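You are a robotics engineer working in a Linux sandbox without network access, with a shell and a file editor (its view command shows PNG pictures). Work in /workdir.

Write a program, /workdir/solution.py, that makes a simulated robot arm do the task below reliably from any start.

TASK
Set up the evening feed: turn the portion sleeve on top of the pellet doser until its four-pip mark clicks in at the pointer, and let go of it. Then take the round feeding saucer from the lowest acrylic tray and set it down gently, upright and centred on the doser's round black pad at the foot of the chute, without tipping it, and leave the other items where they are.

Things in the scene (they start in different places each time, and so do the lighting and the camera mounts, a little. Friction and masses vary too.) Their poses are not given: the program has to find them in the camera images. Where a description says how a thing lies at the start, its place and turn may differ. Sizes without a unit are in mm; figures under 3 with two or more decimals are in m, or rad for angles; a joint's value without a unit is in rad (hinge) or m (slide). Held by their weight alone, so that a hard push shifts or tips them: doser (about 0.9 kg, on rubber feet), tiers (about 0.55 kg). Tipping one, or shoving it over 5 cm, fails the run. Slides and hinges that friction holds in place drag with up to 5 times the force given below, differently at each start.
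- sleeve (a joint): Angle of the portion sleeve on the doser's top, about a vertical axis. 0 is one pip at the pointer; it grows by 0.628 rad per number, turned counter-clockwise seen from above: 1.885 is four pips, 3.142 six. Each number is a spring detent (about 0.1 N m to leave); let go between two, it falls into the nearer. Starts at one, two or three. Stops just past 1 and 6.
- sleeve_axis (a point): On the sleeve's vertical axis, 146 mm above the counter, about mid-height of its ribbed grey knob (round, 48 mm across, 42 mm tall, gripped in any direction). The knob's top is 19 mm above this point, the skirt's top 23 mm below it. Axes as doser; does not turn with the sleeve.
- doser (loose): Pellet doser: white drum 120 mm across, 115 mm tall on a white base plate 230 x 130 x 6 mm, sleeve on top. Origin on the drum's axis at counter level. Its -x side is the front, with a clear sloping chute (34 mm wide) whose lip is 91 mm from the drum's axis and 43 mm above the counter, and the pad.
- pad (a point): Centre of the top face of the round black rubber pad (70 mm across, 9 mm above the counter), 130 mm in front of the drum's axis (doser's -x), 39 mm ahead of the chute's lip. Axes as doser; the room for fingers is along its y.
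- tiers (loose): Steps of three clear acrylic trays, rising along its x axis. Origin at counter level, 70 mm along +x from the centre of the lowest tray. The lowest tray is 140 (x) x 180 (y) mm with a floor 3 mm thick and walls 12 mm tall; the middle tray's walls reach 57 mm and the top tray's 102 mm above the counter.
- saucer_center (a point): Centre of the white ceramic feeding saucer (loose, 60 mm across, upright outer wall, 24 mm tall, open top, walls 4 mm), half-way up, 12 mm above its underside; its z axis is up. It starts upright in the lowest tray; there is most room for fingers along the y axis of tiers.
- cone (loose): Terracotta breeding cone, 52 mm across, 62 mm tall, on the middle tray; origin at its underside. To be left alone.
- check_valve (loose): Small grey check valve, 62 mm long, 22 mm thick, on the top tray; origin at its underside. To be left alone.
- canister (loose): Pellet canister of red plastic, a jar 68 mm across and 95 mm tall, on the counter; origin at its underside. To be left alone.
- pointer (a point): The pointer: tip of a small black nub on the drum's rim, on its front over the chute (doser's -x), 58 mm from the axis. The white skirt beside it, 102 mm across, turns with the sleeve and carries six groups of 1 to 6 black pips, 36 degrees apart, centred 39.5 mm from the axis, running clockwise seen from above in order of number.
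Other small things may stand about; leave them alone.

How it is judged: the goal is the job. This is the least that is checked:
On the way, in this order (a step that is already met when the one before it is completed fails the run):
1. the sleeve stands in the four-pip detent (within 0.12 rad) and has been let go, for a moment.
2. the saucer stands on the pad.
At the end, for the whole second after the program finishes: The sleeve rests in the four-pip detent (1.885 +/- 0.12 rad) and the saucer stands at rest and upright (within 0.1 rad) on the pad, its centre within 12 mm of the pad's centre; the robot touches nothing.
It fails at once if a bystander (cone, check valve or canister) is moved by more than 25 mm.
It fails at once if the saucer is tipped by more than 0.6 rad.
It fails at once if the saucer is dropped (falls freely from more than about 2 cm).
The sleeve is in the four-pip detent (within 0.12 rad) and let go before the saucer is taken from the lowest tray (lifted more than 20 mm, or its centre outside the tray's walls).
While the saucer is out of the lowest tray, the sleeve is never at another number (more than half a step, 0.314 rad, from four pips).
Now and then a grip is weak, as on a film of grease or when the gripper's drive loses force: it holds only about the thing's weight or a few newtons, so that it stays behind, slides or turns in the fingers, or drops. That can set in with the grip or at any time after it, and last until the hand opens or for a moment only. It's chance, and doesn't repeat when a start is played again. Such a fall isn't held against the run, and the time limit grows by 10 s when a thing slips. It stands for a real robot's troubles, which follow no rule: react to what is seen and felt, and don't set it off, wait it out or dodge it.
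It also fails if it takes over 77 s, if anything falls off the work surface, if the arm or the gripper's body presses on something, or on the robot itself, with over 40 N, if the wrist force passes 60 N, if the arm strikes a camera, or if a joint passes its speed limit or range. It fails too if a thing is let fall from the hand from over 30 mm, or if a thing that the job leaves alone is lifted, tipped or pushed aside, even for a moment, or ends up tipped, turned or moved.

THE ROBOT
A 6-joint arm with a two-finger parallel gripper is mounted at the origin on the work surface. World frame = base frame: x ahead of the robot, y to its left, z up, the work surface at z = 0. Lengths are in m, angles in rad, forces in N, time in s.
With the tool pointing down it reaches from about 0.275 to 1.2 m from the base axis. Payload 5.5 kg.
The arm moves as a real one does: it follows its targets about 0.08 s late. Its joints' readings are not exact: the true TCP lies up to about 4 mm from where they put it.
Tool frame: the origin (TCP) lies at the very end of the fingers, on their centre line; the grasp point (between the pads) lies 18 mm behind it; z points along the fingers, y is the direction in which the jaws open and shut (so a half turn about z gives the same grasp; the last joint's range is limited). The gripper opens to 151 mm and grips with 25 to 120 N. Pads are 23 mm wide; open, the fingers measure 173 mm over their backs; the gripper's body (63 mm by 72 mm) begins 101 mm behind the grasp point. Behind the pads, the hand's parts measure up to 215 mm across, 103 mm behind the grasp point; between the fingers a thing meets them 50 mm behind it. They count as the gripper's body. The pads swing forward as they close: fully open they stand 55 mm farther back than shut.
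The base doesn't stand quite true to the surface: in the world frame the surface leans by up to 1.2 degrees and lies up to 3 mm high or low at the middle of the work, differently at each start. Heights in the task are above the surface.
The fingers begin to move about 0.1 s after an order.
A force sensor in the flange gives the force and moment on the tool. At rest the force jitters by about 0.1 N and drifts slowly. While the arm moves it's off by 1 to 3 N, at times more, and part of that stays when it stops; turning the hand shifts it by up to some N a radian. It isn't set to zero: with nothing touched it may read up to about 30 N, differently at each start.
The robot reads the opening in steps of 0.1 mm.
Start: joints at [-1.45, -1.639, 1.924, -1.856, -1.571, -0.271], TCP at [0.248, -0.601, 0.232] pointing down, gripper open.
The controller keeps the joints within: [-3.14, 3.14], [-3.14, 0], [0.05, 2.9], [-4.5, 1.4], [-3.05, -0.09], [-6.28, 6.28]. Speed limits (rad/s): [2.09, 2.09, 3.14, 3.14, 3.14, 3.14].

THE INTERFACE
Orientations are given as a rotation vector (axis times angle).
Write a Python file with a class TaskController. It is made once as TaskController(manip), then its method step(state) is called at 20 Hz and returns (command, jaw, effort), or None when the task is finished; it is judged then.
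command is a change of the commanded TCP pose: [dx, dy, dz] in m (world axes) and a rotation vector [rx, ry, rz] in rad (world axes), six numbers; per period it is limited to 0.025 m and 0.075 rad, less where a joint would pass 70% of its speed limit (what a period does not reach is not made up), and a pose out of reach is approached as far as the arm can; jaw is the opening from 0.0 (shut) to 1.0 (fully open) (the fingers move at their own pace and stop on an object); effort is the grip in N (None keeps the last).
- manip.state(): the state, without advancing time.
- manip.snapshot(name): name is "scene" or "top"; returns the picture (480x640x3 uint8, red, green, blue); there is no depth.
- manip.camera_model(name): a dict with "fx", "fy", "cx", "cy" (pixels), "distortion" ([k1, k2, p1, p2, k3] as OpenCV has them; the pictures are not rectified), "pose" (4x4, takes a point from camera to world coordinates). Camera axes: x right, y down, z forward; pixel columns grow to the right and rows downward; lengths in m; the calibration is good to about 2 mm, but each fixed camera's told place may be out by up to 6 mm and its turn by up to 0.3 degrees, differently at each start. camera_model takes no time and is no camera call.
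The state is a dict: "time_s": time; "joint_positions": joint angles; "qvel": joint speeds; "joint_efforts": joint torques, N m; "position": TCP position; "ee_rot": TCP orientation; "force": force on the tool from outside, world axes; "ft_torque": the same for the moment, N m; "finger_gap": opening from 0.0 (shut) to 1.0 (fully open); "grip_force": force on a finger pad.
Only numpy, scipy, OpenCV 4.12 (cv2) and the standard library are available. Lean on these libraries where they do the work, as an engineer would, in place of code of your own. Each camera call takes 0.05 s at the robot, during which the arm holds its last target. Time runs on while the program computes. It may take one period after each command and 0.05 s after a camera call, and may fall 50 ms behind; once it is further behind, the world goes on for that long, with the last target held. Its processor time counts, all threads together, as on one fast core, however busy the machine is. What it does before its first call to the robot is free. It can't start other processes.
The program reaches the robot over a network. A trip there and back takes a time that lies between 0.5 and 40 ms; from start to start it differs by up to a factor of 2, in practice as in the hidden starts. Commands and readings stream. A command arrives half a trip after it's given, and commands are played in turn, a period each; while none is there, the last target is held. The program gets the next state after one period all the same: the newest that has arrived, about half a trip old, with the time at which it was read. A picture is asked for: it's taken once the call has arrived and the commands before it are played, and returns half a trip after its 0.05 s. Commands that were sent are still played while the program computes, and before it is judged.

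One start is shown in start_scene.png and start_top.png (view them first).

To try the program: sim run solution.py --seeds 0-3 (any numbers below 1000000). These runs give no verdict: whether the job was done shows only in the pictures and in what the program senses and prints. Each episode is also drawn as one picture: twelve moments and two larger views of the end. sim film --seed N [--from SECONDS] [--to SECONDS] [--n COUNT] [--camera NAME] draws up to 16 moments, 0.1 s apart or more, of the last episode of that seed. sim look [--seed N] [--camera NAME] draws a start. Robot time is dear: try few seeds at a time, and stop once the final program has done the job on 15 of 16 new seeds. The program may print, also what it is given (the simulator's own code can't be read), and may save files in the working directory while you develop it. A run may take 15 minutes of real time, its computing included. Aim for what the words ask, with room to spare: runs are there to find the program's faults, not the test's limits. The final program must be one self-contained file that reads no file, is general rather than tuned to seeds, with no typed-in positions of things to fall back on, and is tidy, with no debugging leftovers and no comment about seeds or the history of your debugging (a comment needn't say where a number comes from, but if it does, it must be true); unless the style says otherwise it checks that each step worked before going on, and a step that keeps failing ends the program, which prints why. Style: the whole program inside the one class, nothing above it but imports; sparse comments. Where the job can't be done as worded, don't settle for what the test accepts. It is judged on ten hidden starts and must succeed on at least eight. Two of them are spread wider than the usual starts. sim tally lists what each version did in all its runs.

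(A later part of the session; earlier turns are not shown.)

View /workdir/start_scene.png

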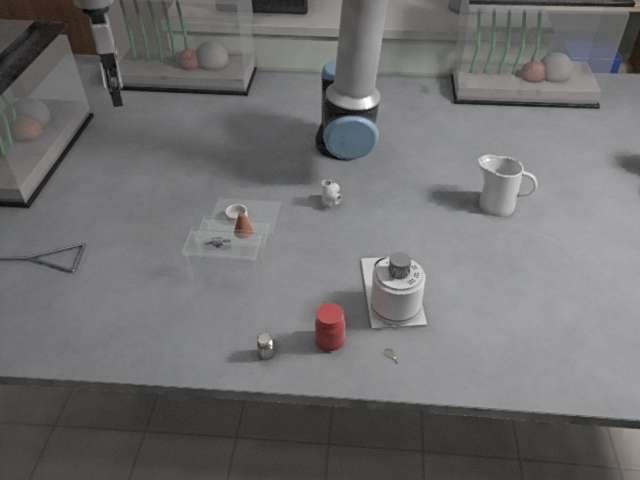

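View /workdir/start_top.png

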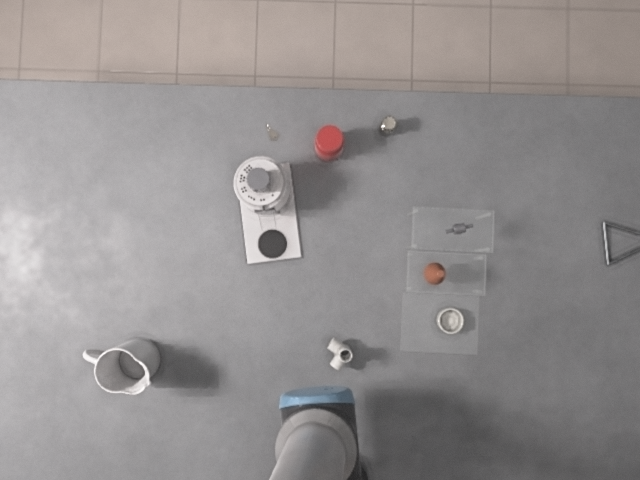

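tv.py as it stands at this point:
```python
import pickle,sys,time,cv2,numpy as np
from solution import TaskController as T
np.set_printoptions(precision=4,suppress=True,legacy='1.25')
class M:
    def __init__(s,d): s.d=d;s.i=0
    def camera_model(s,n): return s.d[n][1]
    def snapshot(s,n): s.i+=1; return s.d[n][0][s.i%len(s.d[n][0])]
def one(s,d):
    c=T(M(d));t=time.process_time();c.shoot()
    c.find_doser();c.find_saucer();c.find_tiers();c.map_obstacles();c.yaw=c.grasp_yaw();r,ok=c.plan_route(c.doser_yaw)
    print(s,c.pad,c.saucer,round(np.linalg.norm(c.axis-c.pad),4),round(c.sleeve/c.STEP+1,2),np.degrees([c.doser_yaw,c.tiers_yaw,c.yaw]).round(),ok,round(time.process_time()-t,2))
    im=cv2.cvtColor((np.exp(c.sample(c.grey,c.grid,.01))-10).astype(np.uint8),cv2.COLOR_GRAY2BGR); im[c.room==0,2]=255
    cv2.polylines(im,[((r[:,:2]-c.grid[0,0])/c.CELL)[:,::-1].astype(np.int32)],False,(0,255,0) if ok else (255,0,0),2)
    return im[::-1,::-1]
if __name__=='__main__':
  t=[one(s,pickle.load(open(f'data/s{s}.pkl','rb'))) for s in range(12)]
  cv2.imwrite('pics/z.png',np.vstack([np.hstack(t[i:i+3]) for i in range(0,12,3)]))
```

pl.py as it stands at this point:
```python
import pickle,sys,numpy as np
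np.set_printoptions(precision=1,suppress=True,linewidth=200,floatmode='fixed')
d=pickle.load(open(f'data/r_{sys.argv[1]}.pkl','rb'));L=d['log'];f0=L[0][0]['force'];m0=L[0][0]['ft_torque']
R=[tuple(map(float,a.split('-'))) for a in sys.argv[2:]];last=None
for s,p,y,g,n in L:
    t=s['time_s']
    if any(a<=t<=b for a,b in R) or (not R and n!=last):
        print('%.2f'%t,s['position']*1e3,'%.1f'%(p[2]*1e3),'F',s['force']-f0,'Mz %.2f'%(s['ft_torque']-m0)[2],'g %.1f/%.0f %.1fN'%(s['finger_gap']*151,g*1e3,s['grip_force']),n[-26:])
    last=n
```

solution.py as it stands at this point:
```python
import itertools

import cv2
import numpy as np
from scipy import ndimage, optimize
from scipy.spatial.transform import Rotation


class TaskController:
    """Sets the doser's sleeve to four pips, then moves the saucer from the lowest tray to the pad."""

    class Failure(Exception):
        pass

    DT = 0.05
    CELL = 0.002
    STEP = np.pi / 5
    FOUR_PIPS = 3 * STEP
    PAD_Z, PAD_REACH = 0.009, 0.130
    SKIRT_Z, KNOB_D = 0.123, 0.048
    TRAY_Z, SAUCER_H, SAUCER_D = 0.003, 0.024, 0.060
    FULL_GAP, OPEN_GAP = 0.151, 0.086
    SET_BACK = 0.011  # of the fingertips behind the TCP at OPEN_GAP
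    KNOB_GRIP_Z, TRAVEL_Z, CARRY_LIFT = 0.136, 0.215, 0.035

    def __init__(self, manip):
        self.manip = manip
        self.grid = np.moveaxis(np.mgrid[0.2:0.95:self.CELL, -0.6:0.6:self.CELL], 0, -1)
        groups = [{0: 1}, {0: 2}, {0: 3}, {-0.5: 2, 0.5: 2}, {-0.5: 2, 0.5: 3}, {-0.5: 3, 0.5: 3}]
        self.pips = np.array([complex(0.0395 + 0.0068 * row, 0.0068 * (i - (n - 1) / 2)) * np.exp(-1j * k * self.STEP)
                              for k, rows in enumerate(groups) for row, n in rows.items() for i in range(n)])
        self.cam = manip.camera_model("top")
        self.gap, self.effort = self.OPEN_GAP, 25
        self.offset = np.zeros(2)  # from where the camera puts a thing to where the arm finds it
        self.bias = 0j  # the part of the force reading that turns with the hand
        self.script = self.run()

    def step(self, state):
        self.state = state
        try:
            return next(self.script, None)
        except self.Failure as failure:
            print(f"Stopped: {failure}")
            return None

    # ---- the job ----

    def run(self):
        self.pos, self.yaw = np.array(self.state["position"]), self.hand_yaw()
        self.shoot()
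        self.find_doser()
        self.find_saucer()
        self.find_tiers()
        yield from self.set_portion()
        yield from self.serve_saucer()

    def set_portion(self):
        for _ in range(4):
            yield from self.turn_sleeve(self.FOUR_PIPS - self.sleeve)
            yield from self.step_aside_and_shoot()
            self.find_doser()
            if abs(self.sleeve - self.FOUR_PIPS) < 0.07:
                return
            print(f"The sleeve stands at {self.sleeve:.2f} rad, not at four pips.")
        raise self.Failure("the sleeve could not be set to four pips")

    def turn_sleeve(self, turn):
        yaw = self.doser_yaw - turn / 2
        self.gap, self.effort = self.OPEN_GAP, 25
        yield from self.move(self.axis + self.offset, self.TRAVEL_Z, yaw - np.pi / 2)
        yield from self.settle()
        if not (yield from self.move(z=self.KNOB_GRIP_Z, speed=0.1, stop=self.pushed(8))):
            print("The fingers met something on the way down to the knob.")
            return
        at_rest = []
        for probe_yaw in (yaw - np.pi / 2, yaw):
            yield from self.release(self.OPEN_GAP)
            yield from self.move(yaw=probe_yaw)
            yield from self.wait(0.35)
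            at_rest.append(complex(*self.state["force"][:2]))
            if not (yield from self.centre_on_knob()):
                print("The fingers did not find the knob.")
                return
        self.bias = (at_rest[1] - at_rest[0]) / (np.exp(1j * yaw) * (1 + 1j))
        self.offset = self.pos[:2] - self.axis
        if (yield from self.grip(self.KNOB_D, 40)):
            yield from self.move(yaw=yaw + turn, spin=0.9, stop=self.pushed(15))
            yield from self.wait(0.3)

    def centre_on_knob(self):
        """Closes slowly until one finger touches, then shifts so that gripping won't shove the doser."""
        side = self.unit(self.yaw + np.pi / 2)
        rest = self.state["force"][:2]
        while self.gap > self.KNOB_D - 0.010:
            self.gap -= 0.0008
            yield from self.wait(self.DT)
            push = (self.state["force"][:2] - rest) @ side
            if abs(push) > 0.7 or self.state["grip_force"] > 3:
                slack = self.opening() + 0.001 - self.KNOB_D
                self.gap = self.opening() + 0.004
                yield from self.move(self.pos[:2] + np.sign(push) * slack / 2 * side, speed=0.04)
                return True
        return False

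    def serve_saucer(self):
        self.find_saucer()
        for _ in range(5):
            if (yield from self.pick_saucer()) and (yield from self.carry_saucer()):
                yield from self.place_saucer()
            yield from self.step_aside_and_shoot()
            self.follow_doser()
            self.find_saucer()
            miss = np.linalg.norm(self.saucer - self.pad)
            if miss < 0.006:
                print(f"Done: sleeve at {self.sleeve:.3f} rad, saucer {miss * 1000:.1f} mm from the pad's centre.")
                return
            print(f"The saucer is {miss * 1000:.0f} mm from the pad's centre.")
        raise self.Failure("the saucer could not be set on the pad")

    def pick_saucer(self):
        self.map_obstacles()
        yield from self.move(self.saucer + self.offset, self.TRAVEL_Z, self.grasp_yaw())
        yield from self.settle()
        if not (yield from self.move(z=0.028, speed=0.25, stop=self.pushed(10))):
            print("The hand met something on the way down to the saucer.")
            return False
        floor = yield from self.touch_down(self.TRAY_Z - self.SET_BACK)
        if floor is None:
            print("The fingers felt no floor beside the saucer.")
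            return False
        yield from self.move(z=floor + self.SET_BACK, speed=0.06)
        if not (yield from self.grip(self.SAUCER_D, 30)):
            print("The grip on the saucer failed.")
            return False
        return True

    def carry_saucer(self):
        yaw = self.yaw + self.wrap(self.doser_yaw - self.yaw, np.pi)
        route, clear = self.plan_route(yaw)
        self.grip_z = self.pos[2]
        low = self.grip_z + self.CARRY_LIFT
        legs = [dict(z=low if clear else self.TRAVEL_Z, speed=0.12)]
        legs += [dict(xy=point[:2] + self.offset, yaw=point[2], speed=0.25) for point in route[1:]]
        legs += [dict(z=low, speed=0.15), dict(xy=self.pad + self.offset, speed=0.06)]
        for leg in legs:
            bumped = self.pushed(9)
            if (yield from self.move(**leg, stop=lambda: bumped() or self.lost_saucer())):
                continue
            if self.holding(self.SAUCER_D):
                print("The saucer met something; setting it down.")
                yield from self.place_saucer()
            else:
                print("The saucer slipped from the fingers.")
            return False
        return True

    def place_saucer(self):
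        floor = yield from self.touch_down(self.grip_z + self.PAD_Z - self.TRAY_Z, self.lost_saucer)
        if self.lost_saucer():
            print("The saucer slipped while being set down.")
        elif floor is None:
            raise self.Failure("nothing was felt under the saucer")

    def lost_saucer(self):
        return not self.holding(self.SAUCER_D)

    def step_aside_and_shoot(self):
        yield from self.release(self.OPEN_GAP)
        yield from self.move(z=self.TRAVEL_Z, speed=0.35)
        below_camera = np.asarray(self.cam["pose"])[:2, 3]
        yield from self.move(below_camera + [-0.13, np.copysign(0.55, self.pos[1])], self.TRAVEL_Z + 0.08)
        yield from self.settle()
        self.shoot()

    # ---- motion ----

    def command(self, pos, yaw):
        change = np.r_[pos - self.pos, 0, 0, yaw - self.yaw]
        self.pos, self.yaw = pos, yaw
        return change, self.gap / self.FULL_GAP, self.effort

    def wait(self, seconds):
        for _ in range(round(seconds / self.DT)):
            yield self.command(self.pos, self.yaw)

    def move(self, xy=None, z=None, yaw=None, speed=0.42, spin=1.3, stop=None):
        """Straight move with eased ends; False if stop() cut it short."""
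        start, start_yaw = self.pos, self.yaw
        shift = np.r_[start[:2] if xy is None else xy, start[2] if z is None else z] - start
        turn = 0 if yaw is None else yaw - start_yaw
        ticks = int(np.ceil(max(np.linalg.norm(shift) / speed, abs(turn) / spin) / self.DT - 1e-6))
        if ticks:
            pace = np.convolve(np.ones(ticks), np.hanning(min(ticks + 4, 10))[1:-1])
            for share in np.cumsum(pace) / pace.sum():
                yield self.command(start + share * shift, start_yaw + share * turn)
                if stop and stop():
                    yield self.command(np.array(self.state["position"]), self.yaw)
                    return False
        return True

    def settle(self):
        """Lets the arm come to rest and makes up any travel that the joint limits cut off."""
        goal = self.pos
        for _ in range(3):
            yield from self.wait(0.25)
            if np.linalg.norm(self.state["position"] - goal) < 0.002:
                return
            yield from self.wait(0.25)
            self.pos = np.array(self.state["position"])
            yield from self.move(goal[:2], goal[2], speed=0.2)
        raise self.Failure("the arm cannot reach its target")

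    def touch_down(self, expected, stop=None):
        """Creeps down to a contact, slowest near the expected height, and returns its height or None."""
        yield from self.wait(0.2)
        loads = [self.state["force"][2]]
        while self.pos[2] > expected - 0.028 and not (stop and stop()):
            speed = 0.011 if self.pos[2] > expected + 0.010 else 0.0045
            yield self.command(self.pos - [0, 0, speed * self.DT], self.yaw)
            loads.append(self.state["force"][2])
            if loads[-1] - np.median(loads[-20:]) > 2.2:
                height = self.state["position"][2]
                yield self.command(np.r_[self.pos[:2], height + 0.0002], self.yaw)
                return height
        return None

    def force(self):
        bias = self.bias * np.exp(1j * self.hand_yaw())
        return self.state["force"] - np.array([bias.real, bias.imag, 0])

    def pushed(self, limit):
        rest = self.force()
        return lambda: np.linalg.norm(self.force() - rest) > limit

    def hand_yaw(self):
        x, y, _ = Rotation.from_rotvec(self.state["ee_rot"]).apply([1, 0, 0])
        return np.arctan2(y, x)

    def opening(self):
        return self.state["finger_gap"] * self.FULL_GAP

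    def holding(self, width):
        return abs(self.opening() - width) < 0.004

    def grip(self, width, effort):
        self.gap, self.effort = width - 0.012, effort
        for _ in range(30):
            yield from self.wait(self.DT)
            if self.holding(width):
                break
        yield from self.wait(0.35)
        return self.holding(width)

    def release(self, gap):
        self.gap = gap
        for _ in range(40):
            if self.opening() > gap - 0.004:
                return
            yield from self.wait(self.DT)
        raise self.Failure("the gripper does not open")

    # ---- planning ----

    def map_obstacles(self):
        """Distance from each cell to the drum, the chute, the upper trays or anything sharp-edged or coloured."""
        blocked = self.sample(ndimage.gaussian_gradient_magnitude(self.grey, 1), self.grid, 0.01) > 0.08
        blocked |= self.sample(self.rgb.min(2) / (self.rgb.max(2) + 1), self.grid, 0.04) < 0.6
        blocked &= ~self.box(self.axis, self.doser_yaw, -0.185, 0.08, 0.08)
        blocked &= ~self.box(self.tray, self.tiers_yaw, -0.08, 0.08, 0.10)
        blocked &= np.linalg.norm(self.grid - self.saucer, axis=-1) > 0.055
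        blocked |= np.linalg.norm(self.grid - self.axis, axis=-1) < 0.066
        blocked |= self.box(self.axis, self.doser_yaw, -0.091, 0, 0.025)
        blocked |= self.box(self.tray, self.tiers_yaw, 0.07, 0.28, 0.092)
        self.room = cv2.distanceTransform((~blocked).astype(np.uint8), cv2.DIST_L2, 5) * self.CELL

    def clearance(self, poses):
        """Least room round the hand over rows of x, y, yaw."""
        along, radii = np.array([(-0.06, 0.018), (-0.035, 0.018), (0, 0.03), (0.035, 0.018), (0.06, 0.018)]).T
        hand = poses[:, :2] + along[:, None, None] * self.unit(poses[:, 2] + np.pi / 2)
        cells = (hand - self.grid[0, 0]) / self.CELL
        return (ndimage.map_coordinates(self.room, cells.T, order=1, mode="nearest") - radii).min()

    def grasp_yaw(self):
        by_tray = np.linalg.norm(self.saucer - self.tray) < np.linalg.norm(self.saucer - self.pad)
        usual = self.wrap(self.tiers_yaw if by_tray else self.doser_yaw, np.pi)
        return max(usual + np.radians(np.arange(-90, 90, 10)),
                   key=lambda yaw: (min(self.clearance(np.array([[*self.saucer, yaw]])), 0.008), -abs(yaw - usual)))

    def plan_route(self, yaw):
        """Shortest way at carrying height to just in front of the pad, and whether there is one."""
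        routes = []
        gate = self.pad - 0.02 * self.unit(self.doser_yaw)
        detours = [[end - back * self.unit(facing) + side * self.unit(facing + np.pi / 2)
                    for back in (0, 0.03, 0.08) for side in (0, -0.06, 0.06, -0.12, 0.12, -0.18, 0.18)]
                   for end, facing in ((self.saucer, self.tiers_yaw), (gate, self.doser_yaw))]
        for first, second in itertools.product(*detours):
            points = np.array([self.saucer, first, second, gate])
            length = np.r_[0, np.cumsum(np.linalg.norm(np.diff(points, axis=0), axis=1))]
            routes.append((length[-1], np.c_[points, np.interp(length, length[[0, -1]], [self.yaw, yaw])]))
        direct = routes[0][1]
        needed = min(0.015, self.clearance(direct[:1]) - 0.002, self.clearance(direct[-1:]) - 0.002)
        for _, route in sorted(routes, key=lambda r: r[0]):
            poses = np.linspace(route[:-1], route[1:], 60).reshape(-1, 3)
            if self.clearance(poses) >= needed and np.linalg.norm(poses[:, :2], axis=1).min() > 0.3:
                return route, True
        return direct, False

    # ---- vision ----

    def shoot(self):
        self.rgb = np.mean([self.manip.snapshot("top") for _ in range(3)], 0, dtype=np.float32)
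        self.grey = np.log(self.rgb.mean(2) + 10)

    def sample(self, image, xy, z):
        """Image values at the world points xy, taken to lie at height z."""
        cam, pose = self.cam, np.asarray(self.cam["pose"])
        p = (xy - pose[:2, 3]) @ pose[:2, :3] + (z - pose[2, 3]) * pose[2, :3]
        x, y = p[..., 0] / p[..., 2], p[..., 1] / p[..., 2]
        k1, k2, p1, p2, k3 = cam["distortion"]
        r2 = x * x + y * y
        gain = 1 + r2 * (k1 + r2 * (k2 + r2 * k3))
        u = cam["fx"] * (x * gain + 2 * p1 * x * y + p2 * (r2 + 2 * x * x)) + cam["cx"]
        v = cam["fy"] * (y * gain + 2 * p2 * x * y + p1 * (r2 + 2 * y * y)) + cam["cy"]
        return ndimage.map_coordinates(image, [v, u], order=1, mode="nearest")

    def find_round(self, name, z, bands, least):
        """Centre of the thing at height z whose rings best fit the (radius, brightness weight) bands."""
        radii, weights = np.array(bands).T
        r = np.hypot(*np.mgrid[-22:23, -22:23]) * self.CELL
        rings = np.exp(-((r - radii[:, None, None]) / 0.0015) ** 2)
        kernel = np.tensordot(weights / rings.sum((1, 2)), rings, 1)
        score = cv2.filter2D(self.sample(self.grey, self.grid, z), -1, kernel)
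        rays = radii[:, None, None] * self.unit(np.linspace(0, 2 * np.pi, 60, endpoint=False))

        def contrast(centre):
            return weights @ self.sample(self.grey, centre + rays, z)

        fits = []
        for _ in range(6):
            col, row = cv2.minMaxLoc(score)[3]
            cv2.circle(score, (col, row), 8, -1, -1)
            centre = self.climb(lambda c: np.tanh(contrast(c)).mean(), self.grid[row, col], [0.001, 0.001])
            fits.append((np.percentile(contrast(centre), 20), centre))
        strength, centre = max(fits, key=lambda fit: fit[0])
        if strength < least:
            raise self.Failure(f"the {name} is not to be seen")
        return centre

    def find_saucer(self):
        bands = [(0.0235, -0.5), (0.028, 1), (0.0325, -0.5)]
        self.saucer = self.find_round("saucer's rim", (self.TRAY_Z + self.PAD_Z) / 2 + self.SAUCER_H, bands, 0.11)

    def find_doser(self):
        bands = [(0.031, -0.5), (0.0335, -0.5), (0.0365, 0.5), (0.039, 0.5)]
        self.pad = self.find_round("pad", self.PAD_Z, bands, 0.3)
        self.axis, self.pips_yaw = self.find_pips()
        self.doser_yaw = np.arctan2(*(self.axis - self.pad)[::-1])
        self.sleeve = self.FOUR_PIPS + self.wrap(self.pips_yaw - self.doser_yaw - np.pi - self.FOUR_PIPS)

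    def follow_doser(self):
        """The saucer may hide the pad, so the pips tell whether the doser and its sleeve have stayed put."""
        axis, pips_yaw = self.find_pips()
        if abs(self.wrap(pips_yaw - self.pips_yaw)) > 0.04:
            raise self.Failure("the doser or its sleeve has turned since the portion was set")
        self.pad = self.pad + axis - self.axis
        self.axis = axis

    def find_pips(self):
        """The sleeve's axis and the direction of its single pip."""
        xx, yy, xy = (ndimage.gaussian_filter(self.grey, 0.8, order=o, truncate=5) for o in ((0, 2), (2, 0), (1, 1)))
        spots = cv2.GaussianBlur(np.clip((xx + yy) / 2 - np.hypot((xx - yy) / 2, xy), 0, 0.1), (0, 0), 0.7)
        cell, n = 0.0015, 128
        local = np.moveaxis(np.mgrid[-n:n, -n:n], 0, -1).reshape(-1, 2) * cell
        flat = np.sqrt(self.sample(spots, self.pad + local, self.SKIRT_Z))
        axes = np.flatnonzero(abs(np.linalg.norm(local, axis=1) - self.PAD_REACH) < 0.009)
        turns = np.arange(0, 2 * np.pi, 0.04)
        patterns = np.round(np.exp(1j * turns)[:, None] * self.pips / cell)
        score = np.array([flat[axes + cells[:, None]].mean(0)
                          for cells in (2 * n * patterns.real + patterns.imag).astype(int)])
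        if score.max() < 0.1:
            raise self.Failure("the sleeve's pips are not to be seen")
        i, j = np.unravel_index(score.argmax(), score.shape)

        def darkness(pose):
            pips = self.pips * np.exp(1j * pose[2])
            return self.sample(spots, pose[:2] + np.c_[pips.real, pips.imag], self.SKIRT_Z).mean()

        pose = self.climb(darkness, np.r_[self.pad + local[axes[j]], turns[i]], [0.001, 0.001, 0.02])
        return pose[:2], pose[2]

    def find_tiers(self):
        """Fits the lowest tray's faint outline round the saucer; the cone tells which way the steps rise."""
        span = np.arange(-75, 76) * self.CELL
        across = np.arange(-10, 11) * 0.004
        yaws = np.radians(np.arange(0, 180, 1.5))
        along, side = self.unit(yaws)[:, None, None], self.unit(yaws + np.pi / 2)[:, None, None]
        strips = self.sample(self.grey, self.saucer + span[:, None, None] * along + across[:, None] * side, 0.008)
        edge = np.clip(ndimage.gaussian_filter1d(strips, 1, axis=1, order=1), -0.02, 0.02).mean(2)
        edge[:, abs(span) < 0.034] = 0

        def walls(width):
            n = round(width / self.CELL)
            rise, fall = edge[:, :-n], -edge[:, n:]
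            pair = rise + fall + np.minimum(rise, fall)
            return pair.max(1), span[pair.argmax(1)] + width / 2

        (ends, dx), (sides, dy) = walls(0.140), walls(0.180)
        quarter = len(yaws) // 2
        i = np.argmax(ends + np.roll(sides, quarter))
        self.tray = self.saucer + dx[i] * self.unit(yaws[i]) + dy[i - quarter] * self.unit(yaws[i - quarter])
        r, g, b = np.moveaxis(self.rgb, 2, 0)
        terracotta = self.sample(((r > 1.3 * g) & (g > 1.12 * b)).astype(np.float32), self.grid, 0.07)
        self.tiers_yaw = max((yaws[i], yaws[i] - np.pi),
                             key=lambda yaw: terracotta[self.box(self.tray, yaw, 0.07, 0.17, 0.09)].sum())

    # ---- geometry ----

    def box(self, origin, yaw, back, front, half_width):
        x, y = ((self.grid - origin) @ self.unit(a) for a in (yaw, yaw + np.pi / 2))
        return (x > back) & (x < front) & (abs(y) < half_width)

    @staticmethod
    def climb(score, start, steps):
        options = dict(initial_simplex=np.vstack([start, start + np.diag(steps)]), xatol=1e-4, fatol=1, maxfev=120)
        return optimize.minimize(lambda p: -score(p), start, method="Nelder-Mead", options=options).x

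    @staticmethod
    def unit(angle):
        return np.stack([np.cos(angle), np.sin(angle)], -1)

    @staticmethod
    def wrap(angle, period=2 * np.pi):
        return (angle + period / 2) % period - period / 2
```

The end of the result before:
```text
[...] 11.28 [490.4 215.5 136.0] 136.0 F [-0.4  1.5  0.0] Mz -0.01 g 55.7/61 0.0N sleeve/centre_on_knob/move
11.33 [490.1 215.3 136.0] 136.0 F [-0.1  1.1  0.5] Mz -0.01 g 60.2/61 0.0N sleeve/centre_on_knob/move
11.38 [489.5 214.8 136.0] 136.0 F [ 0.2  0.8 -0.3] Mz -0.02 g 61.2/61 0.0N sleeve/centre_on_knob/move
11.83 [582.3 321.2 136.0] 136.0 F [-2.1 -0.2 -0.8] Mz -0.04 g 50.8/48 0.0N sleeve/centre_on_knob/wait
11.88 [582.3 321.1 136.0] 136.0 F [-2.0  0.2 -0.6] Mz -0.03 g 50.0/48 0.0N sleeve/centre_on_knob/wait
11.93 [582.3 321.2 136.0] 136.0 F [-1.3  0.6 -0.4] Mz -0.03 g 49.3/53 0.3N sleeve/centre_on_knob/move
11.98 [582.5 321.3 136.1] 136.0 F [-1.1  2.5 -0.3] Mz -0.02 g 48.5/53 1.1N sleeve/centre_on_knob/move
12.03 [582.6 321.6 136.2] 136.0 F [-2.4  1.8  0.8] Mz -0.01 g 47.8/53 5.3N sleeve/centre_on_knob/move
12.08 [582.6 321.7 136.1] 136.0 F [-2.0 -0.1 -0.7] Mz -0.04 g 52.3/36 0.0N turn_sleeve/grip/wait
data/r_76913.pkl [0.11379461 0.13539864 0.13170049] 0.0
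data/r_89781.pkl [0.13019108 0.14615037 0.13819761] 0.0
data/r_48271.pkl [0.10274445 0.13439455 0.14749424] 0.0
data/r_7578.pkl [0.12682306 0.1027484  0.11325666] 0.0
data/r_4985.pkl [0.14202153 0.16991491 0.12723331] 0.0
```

```bash
cd /workdir; cat > ed.py <<'E'
s=open('solution.py').read()
def rep(a,b):
    global s
    assert s.count(a)==1,a
    s=s.replace(a,b); open('solution.py','w').write(s)
def between(a,b,new):
    global s
    i=s.index(a);j=s.index(b,i); s=s[:i]+new+s[j:]; open('solution.py','w').write(s)
E
grep -c 'abs(push) > 0.7' solution.py; python3 - <<'E'
from ed import *
between('''        rest = self.state["force"][:2]''','''                slack =''','''        loads = [self.state["force"][:2] @ side]
        while self.gap > self.KNOB_D - 0.010:
            self.gap -= 0.0008
            yield from self.wait(self.DT)
            loads.append(self.state["force"][:2] @ side)
            push = loads[-1] - np.median(loads[-12:])
            if abs(push) > 1.5 or self.state["grip_force"] > 0.45:
''')
rep("self.move(z=0.028, speed=0.25","self.move(z=0.016, speed=0.25")
between("    def carry_saucer","            if (yield from self.move(**leg",'''    def carry_saucer(self):
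        self.grip_z = self.pos[2]
        if np.linalg.norm(self.saucer - self.pad) < 0.025:
            legs = [dict(z=self.grip_z + 0.005, speed=0.03)]  # stays under the chute's lip
        else:
            route, clear = self.plan_route(self.yaw + self.wrap(self.doser_yaw - self.yaw, np.pi))
            low = self.grip_z + self.CARRY_LIFT
            legs = [dict(z=low if clear else self.TRAVEL_Z, speed=0.12)]
            legs += [dict(xy=point[:2] + self.offset, yaw=point[2], speed=0.22) for point in route[1:]]
            legs.append(dict(z=low, speed=0.15))
        legs.append(dict(xy=self.pad + self.offset, speed=0.06))
        for leg in legs:
            bumped = self.pushed(25 if leg is legs[0] else 10)  # lifting releases the grip's downward preload
''')
rep('''            if self.holding(self.SAUCER_D):
                print("The saucer met something; setting it down.")
                yield from self.place_saucer()
            else:
                print("The saucer slipped from the fingers.")
''','''            if self.lost_saucer():
                print("The saucer slipped from the fingers.")
            else:
                print("The saucer met something; setting it down.")
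                yield from self.place_saucer()
''')
rep('''        blocked = self.sample(ndimage.gaussian_gradient_magnitude(self.grey, 1), self.grid, 0.01) > 0.08
''','''        fine, coarse = (ndimage.gaussian_gradient_magnitude(self.grey, sigma) for sigma in (0.8, 2))
        blocked = self.sample(fine - coarse, self.grid, 0.01) > 0.04
''')
E
python3 tv.py
```

View /workdir/pics/z.png

```text
1
0 [ 0.4289 -0.1936] [0.5797 0.2918] 0.1309 2.01 [-23.   4.   4.] True 0.51
1 [0.4689 0.2496] [ 0.6055 -0.1756] 0.1317 2.69 [ 20. -18. -18.] True 0.48
2 [ 0.4876 -0.1127] [0.4368 0.1586] 0.1298 3.03 [-19.   0.   0.] True 0.36
3 [0.4572 0.3108] [ 0.5415 -0.2518] 0.1276 2.34 [  4. -32. -32.] True 0.34
4 [ 0.4818 -0.2489] [0.4458 0.1974] 0.1311 2.0 [-19.  -3.  -3.] True 0.48
5 [0.4173 0.2248] [ 0.4492 -0.0995] 0.1305 3.03 [-11. -38. -38.] True 0.49
6 [ 0.4326 -0.1335] [0.5336 0.2524] 0.1323 2.01 [ -5. -12. -12.] True 0.46
7 [0.3637 0.2455] [ 0.5259 -0.1983] 0.1292 2.03 [-13.   0.   0.] False 0.52
8 [ 0.3427 -0.2553] [0.4829 0.1377] 0.1308 1.41 [ 13. -18. -18.] False 0.51
9 [0.4731 0.298 ] [ 0.4453 -0.297 ] 0.1313 2.99 [13. 14. 14.] True 0.47
10 [ 0.4068 -0.2955] [0.5518 0.1098] 0.1323 2.02 [-17.  -7.  -7.] True 0.46
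11 [ 0.5196 -0.2455] [0.3797 0.2478] 0.1294 2.36 [-21. -20. -20.] True 0.4
```

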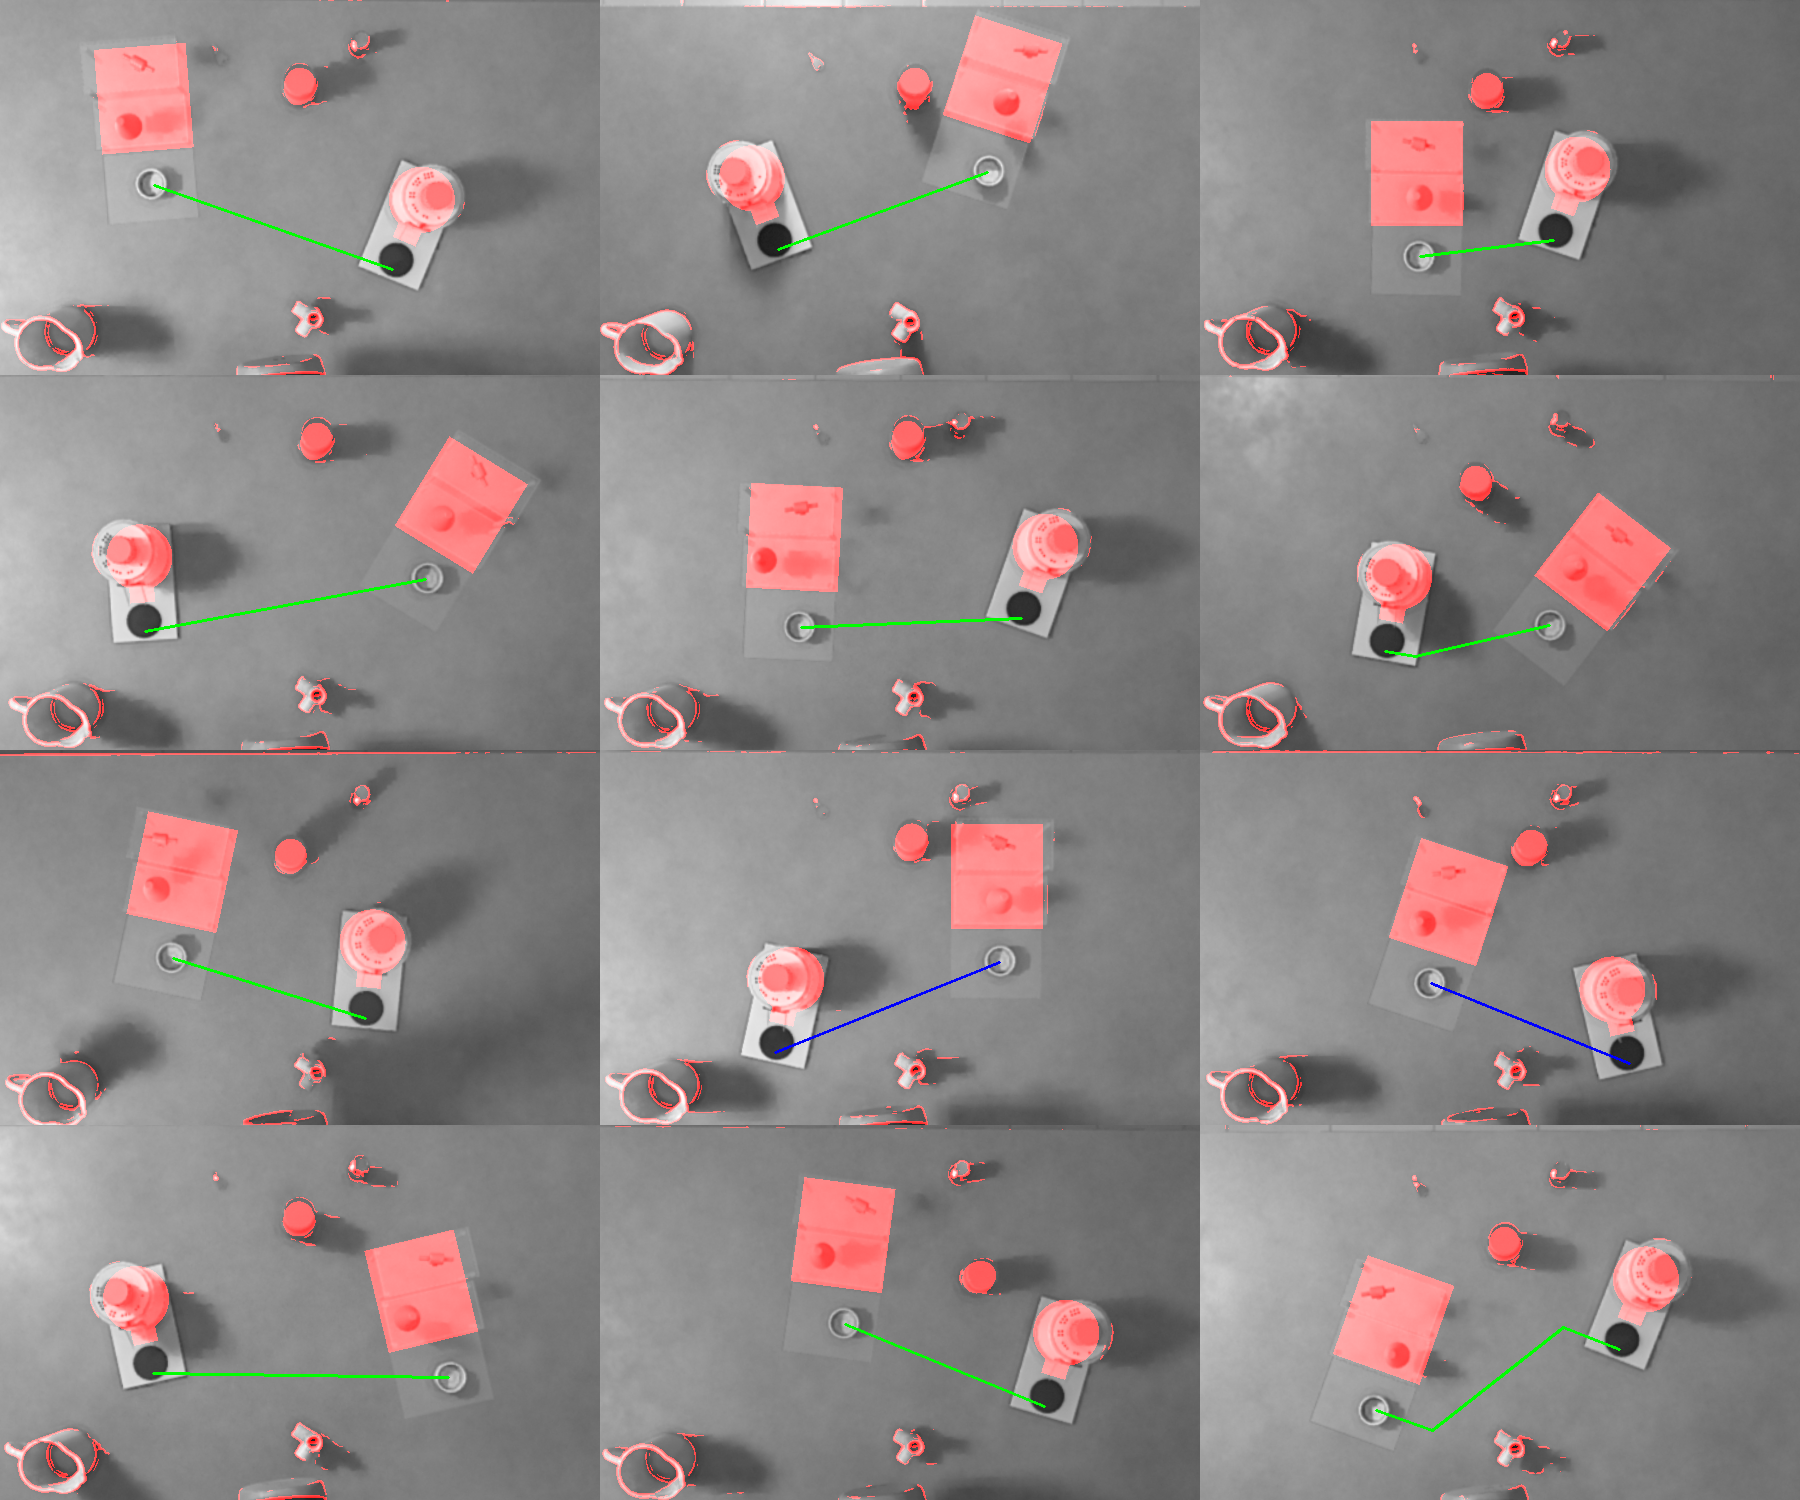

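```bash
cd /workdir; python3 - <<'E'
from tv import *
for s in (7,8):
    c=T(M(pickle.load(open(f'data/s{s}.pkl','rb'))));c.shoot();c.find_doser();c.find_saucer();c.find_tiers();c.map_obstacles();c.yaw=c.grasp_yaw()
    o=c.clearance;v=[]
    c.clearance=lambda p:(v.append((o(p),np.linalg.norm(p[:,:2],axis=1).min())),o(p))[1]
    c.plan_route(c.doser_yaw);print(np.array(v[:3]),np.array(sorted(v[2:])[-3:]))
    p=c.grid[(c.room==0)&(np.linalg.norm(c.grid-c.pad,axis=-1)<.16)&(np.linalg.norm(c.grid-c.axis,axis=-1)>.096)]-c.axis
    print((p@np.array([c.unit(c.doser_yaw),c.unit(c.doser_yaw+np.pi/2)]).T)[-12:])
E
```

```text
[[ 0.0361  0.5621]
 [ 0.0293  0.4254]
 [-0.017   0.4129]] [[0.0123 0.3792]
 [0.0124 0.3637]
 [0.0133 0.3823]]
[[-0.198   0.1304]
 [-0.1985  0.1324]
 [-0.1989  0.1343]
 [-0.1994  0.1363]
 [-0.1998  0.1382]
 [-0.2003  0.1402]
 [-0.2007  0.1421]
 [-0.0379 -0.1098]
 [-0.0384 -0.1078]
 [-0.0388 -0.1059]
 [-0.0393 -0.1039]
 [-0.0397 -0.102 ]]
[[ 0.0302  0.5021]
 [ 0.0307  0.4147]
 [-0.0103  0.3967]] [[-0.0013  0.3918]
 [-0.0013  0.3875]
 [ 0.0018  0.3897]]
[]
```

```bash
cd /workdir; python3 - <<'E'
from ed import *
rep("for back in (0, 0.03, 0.08) for side","for back in (0, -0.03, 0.03, -0.06, 0.08) for side")
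E
python3 tv.py | cut -c1-3,45-; cat solution.py wrap.txt > dev.py; sim run dev.py --seeds 7,8,11,12,13,14 | grep -v drawn
```

```text
0 [.01 [-23.   4.   4.] True 0.53
1 [.69 [ 20. -18. -18.] True 0.51
2 [.03 [-19.   0.   0.] True 0.55
3 [.34 [  4. -32. -32.] True 0.55
4 [.0 [-19.  -3.  -3.] True 0.48
5 [.03 [-11. -38. -38.] True 0.52
6 [.01 [ -5. -12. -12.] True 0.51
7 [.03 [-13.   0.   0.] False 0.62
8 [.41 [ 13. -18. -18.] False 0.64
9 [.99 [13. 14. 14.] True 0.45
10 2.02 [-17.  -7.  -7.] True 0.5
11 2.36 [-21. -20. -20.] True 0.47
seed 7: ran (53.9 s, 0.65 s of it while the program computed)
  peaks (forces smoothed over 0.04 s; joint_speed as a share of its limit): {'wrist_N': 18.11, 'joint_speed': 0.53}
  printed:
    key 48271
    t 0.0 pad [0.3637 0.2455] axis [0.4896 0.2164] yaw -0.227 sleeve 0.647 off [0. 0.]
    t 16.8 pad [0.3638 0.2455] axis [0.4894 0.2168] yaw -0.225 sleeve 1.894 off [ 1.  -0.6]
    HIGH route
    The saucer slipped from the fingers.
    The saucer is 474 mm from the pad's centre.
    HIGH route
    Done: sleeve at 1.894 rad, saucer 2.0 mm from the pad's centre.
    miss [-1.8 -0.7] axis [0.4895 0.2168]
seed 8: ran (39.98 s, 0.47 s of it while the program computed)
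  peaks (forces smoothed over 0.04 s; joint_speed as a share of its limit): {'wrist_N': 10.1, 'joint_speed': 0.55}
  printed:
    key 4985
    t 0.0 pad [ 0.3427 -0.2553] axis [ 0.47   -0.2257] yaw 0.228 sleeve 0.258 off [0. 0.]
    t 16.1 pad [ 0.3432 -0.2553] axis [ 0.4705 -0.2259] yaw 0.227 sleeve 1.883 off [-1.1  2.5]
    HIGH route
    Done: sleeve at 1.883 rad, saucer 0.5 mm from the pad's centre.
    miss [0.1 0.5] axis [ 0.4705 -0.2259]
seed 11: ran (41.06 s, 0.5 s of it while the program computed)
  peaks (forces smoothed over 0.04 s; joint_speed as a share of its limit): {'wrist_N': 11.68, 'joint_speed': 0.57}
  printed:
    key 68021
    t 0.0 pad [ 0.5196 -0.2455] axis [ 0.6401 -0.2928] yaw -0.375 sleeve 0.856 off [0. 0.]
    t 15.5 pad [ 0.5196 -0.2453] axis [ 0.6399 -0.2928] yaw -0.376 sleeve 1.881 off [4.5 0.1]
    HIGH route
    Done: sleeve at 1.881 rad, saucer 1.0 mm from the pad's centre.
    miss [0.7 0.8] axis [ 0.6399 -0.2928]
seed 12: ran (37.83 s, 0.4 s of it while the program computed)
  peaks (forces smoothed over 0.04 s; joint_speed as a share of its limit): {'wrist_N': 15.64, 'joint_speed': 0.51}
  printed:
    key 27789
    t 0.0 pad [0.5106 0.1711] axis [0.6345 0.1389] yaw -0.254 sleeve 1.256 off [0. 0.]
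    t 16.3 pad [0.5107 0.1711] axis [0.6344 0.1384] yaw -0.258 sleeve 1.874 off [-2.2 -4.8]
    Done: sleeve at 1.874 rad, saucer 0.6 mm from the pad's centre.
    miss [-0.6  0.1] axis [0.6344 0.1384]
seed 13: ran (37.06 s, 0.33 s of it while the program computed)
  peaks (forces smoothed over 0.04 s; joint_speed as a share of its limit): {'wrist_N': 11.69, 'joint_speed': 0.45}
  printed:
    key 88542
    t 0.0 pad [0.4344 0.1766] axis [0.5635 0.1514] yaw -0.193 sleeve 1.262 off [0. 0.]
    t 15.8 pad [0.4347 0.1767] axis [0.5637 0.1515] yaw -0.192 sleeve 1.883 off [-5. -5.]
    Done: sleeve at 1.883 rad, saucer 1.0 mm from the pad's centre.
    miss [-1.   0.2] axis [0.5639 0.1516]
seed 14: ran (39.62 s, 0.42 s of it while the program computed)
  peaks (forces smoothed over 0.04 s; joint_speed as a share of its limit): {'wrist_N': 10.49, 'joint_speed': 0.43}
  printed:
    key 92404
    t 0.0 pad [0.525  0.1157] axis [0.6486 0.1539] yaw 0.300 sleeve -0.008 off [0. 0.]
    t 17.4 pad [0.525  0.1155] axis [0.6487 0.1539] yaw 0.301 sleeve 1.881 off [ 1.8 -6.8]
    Done: sleeve at 1.881 rad, saucer 1.2 mm from the pad's centre.
    miss [-0.5 -1.1] axis [0.6487 0.1539]
6 run
```

```bash
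cd /workdir; python3 pl.py 48271 | sed -n 22,30p; python3 pl.py 48271 24.3-26.2 ; cat > tv2.py <<'E'
from tv import *
t=[]
for k in sys.argv[1:]:
    r=pickle.load(open(f'data/r_{k}.pkl','rb'))
    t.append(cv2.resize(one(k,{'top':([r['shots'][1]],r['cam'])})[150:,100:500],None,fx=3,fy=3,interpolation=0))
cv2.imwrite('pics/z.png',np.vstack(t))
E
python3 tv2.py 48271 4985 68021
```

View /workdir/pics/z.png

```text
21.02 [ 526.9 -198.9   15.9] 15.5 F [-3.4  2.3  0.1] Mz 0.02 g 86.0/86 0.0N pick_saucer/touch_down
25.92 [ 527.0 -199.0  -13.9] -13.5 F [-9.2  4.2 14.2] Mz 0.31 g 86.0/86 6.9N pick_saucer/move
26.37 [ 527.1 -199.0   -3.5] -2.9 F [-3.3  2.4  1.2] Mz 0.03 g 86.0/48 0.0N pick_saucer/grip/wait
27.02 [ 527.0 -199.0   -2.8] -2.7 F [-2.7  1.3  0.0] Mz 0.02 g 58.5/48 2.7N carry_saucer/move
27.57 [ 527.0 -199.0   24.9] 19.5 F [-4.9  2.0  5.5] Mz 0.01 g 48.2/86 0.0N ide_and_shoot/release/wait
27.93 [ 526.8 -198.8   19.5] 20.0 F [-3.3  1.0  0.7] Mz 0.02 g 84.7/86 0.0N step_aside_and_shoot/move
30.27 [ 326.1 -560.9  294.5] 295.0 F [-4.7 -0.4  0.9] Mz 0.02 g 86.0/86 0.0N side_and_shoot/settle/wait
30.52 [ 324.8 -563.1  295.0] 294.9 F [-3.4  2.2 -0.2] Mz 0.02 g 86.0/86 0.0N pick_saucer/move
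32.23 [ 525.8 -202.6  215.4] 215.0 F [-2.8  3.6 -0.5] Mz 0.03 g 86.0/86 0.0N pick_saucer/settle/wait
24.32 [ 526.9 -199.0   -6.9] -7.5 F [-3.6  2.1  0.3] Mz 0.04 g 86.0/86 0.0N pick_saucer/touch_down
24.37 [ 526.9 -198.9   -7.2] -7.7 F [-3.7  2.1  0.0] Mz 0.02 g 86.0/86 0.0N pick_saucer/touch_down
24.42 [ 526.9 -198.9   -7.4] -8.0 F [-3.4  1.9 -0.3] Mz 0.03 g 86.0/86 0.0N pick_saucer/touch_down
24.47 [ 527.0 -199.0   -7.6] -8.2 F [-3.9  1.3 -0.2] Mz 0.02 g 86.0/86 0.0N pick_saucer/touch_down
24.52 [ 527.0 -198.9   -7.8] -8.4 F [-3.5  1.2 -0.5] Mz 0.02 g 86.0/86 0.0N pick_saucer/touch_down
24.57 [ 526.9 -199.0   -8.0] -8.6 F [-3.7  1.6 -0.3] Mz 0.02 g 86.0/86 0.0N pick_saucer/touch_down
24.62 [ 526.9 -198.9   -8.3] -8.9 F [-3.8  1.7 -0.4] Mz 0.03 g 86.0/86 0.0N pick_saucer/touch_down
24.67 [ 526.9 -198.9   -8.5] -9.1 F [-4.0  1.5  0.0] Mz 0.02 g 86.0/86 0.0N pick_saucer/touch_down
24.72 [ 526.9 -199.0   -8.7] -9.3 F [-3.9  1.2  0.2] Mz 0.02 g 86.0/86 0.0N pick_saucer/touch_down
24.77 [ 526.9 -198.9   -9.0] -9.5 F [-4.0  1.7  0.0] Mz 0.04 g 86.0/86 0.0N pick_saucer/touch_down
24.82 [ 526.9 -198.9   -9.2] -9.8 F [-3.6  1.6  0.5] Mz 0.01 g 86.0/86 0.0N pick_saucer/touch_down
24.87 [ 526.9 -198.9   -9.4] -10.0 F [-3.4  1.6  0.2] Mz 0.02 g 86.0/86 0.0N pick_saucer/touch_down
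24.92 [ 526.9 -198.9   -9.6] -10.2 F [-2.9  1.5  0.5] Mz 0.01 g 86.0/86 0.0N pick_saucer/touch_down
24.97 [ 527.0 -198.9   -9.8] -10.4 F [-3.3  1.6  0.7] Mz 0.02 g 86.0/86 0.0N pick_saucer/touch_down
25.02 [ 526.9 -198.9  -10.1] -10.7 F [-3.1  1.1  0.8] Mz 0.01 g 86.0/86 0.0N pick_saucer/touch_down
25.07 [ 526.9 -198.9  -10.3] -10.9 F [-3.6  1.0  0.7] Mz 0.02 g 86.0/86 0.0N pick_saucer/touch_down
25.12 [ 526.9 -198.9  -10.5] -11.1 F [-3.4  1.3  0.9] Mz 0.01 g 86.0/86 0.0N pick_saucer/touch_down
25.17 [ 527.0 -198.9  -10.8] -11.3 F [-3.6  1.6  0.7] Mz 0.01 g 86.0/86 0.0N pick_saucer/touch_down
25.22 [ 526.9 -198.9  -11.0] -11.6 F [-3.4  1.2  0.6] Mz 0.03 g 86.0/86 0.0N pick_saucer/touch_down
25.27 [ 527.0 -198.9  -11.2] -11.8 F [-3.6  1.7  0.7] Mz 0.02 g 86.0/86 0.0N pick_saucer/touch_down
25.32 [ 526.9 -198.9  -11.4] -12.0 F [-3.3  1.7  0.8] Mz 0.03 g 86.0/86 0.0N pick_saucer/touch_down
25.37 [ 526.9 -198.9  -11.7] -12.2 F [-3.3  1.7  1.5] Mz 0.01 g 86.0/86 0.0N pick_saucer/touch_down
25.42 [ 526.9 -199.0  -11.9] -12.5 F [-3.2  1.6  1.1] Mz 0.01 g 86.0/86 0.0N pick_saucer/touch_down
25.47 [ 527.0 -198.9  -12.1] -12.7 F [-3.2  1.6  1.4] Mz 0.03 g 86.0/86 0.0N pick_saucer/touch_down
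25.52 [ 527.0 -198.9  -12.3] -12.9 F [-3.4  2.0  1.6] Mz 0.03 g 86.0/86 0.0N pick_saucer/touch_down
25.57 [ 527.0 -198.9  -12.5] -13.1 F [-3.5  1.7  1.9] Mz 0.03 g 86.0/86 0.0N pick_saucer/touch_down
25.62 [ 526.9 -198.9  -12.8] -13.4 F [-3.8  1.1  1.6] Mz 0.01 g 86.0/86 0.0N pick_saucer/touch_down
25.67 [ 526.9 -198.9  -13.0] -13.6 F [-3.6  1.5  1.2] Mz 0.03 g 86.0/86 0.0N pick_saucer/touch_down
25.72 [ 526.9 -199.0  -13.2] -13.8 F [-3.4  1.5  1.1] Mz 0.02 g 86.0/86 0.0N pick_saucer/touch_down
25.77 [ 526.9 -198.9  -13.5] -14.0 F [-3.5  1.4  1.2] Mz 0.02 g 86.0/86 0.0N pick_saucer/touch_down
25.82 [ 527.0 -198.9  -13.6] -14.3 F [-3.4  1.7  0.8] Mz 0.01 g 86.0/86 0.0N pick_saucer/touch_down
25.87 [ 526.9 -198.9  -13.9] -13.7 F [-5.9  2.6  7.4] Mz 0.15 g 86.0/86 3.4N pick_saucer/touch_down
25.92 [ 527.0 -199.0  -13.9] -13.5 F [-9.2  4.2 14.2] Mz 0.31 g 86.0/86 6.9N pick_saucer/move
25.97 [ 527.0 -198.9  -13.8] -12.9 F [-4.6  2.0  2.3] Mz 0.09 g 86.0/86 0.8N pick_saucer/move
26.02 [ 526.9 -198.9  -13.6] -11.6 F [-3.5  1.5  0.1] Mz 0.02 g 86.0/86 0.0N pick_saucer/move
26.07 [ 526.9 -198.9  -13.2] -9.5 F [-3.4  1.9 -0.1] Mz 0.01 g 86.0/86 0.0N pick_saucer/move
26.12 [ 526.9 -198.9  -12.4] -7.1 F [-3.7  1.2 -0.6] Mz 0.03 g 86.0/86 0.0N pick_saucer/move
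26.17 [ 526.8 -198.9  -10.8] -5.0 F [-4.1  1.8 -0.5] Mz 0.04 g 86.0/86 0.0N pick_saucer/move
48271 [0.3638 0.2455] [ 0.5259 -0.1983] 0.1289 4.02 [-13.   0.   0.] False 0.74
4985 [ 0.3432 -0.2553] [0.4829 0.1377] 0.1306 4.0 [ 13. -18. -18.] False 0.73
68021 [ 0.5196 -0.2453] [0.3797 0.2478] 0.1293 3.99 [ -22. -112.   68.] False 0.73
```

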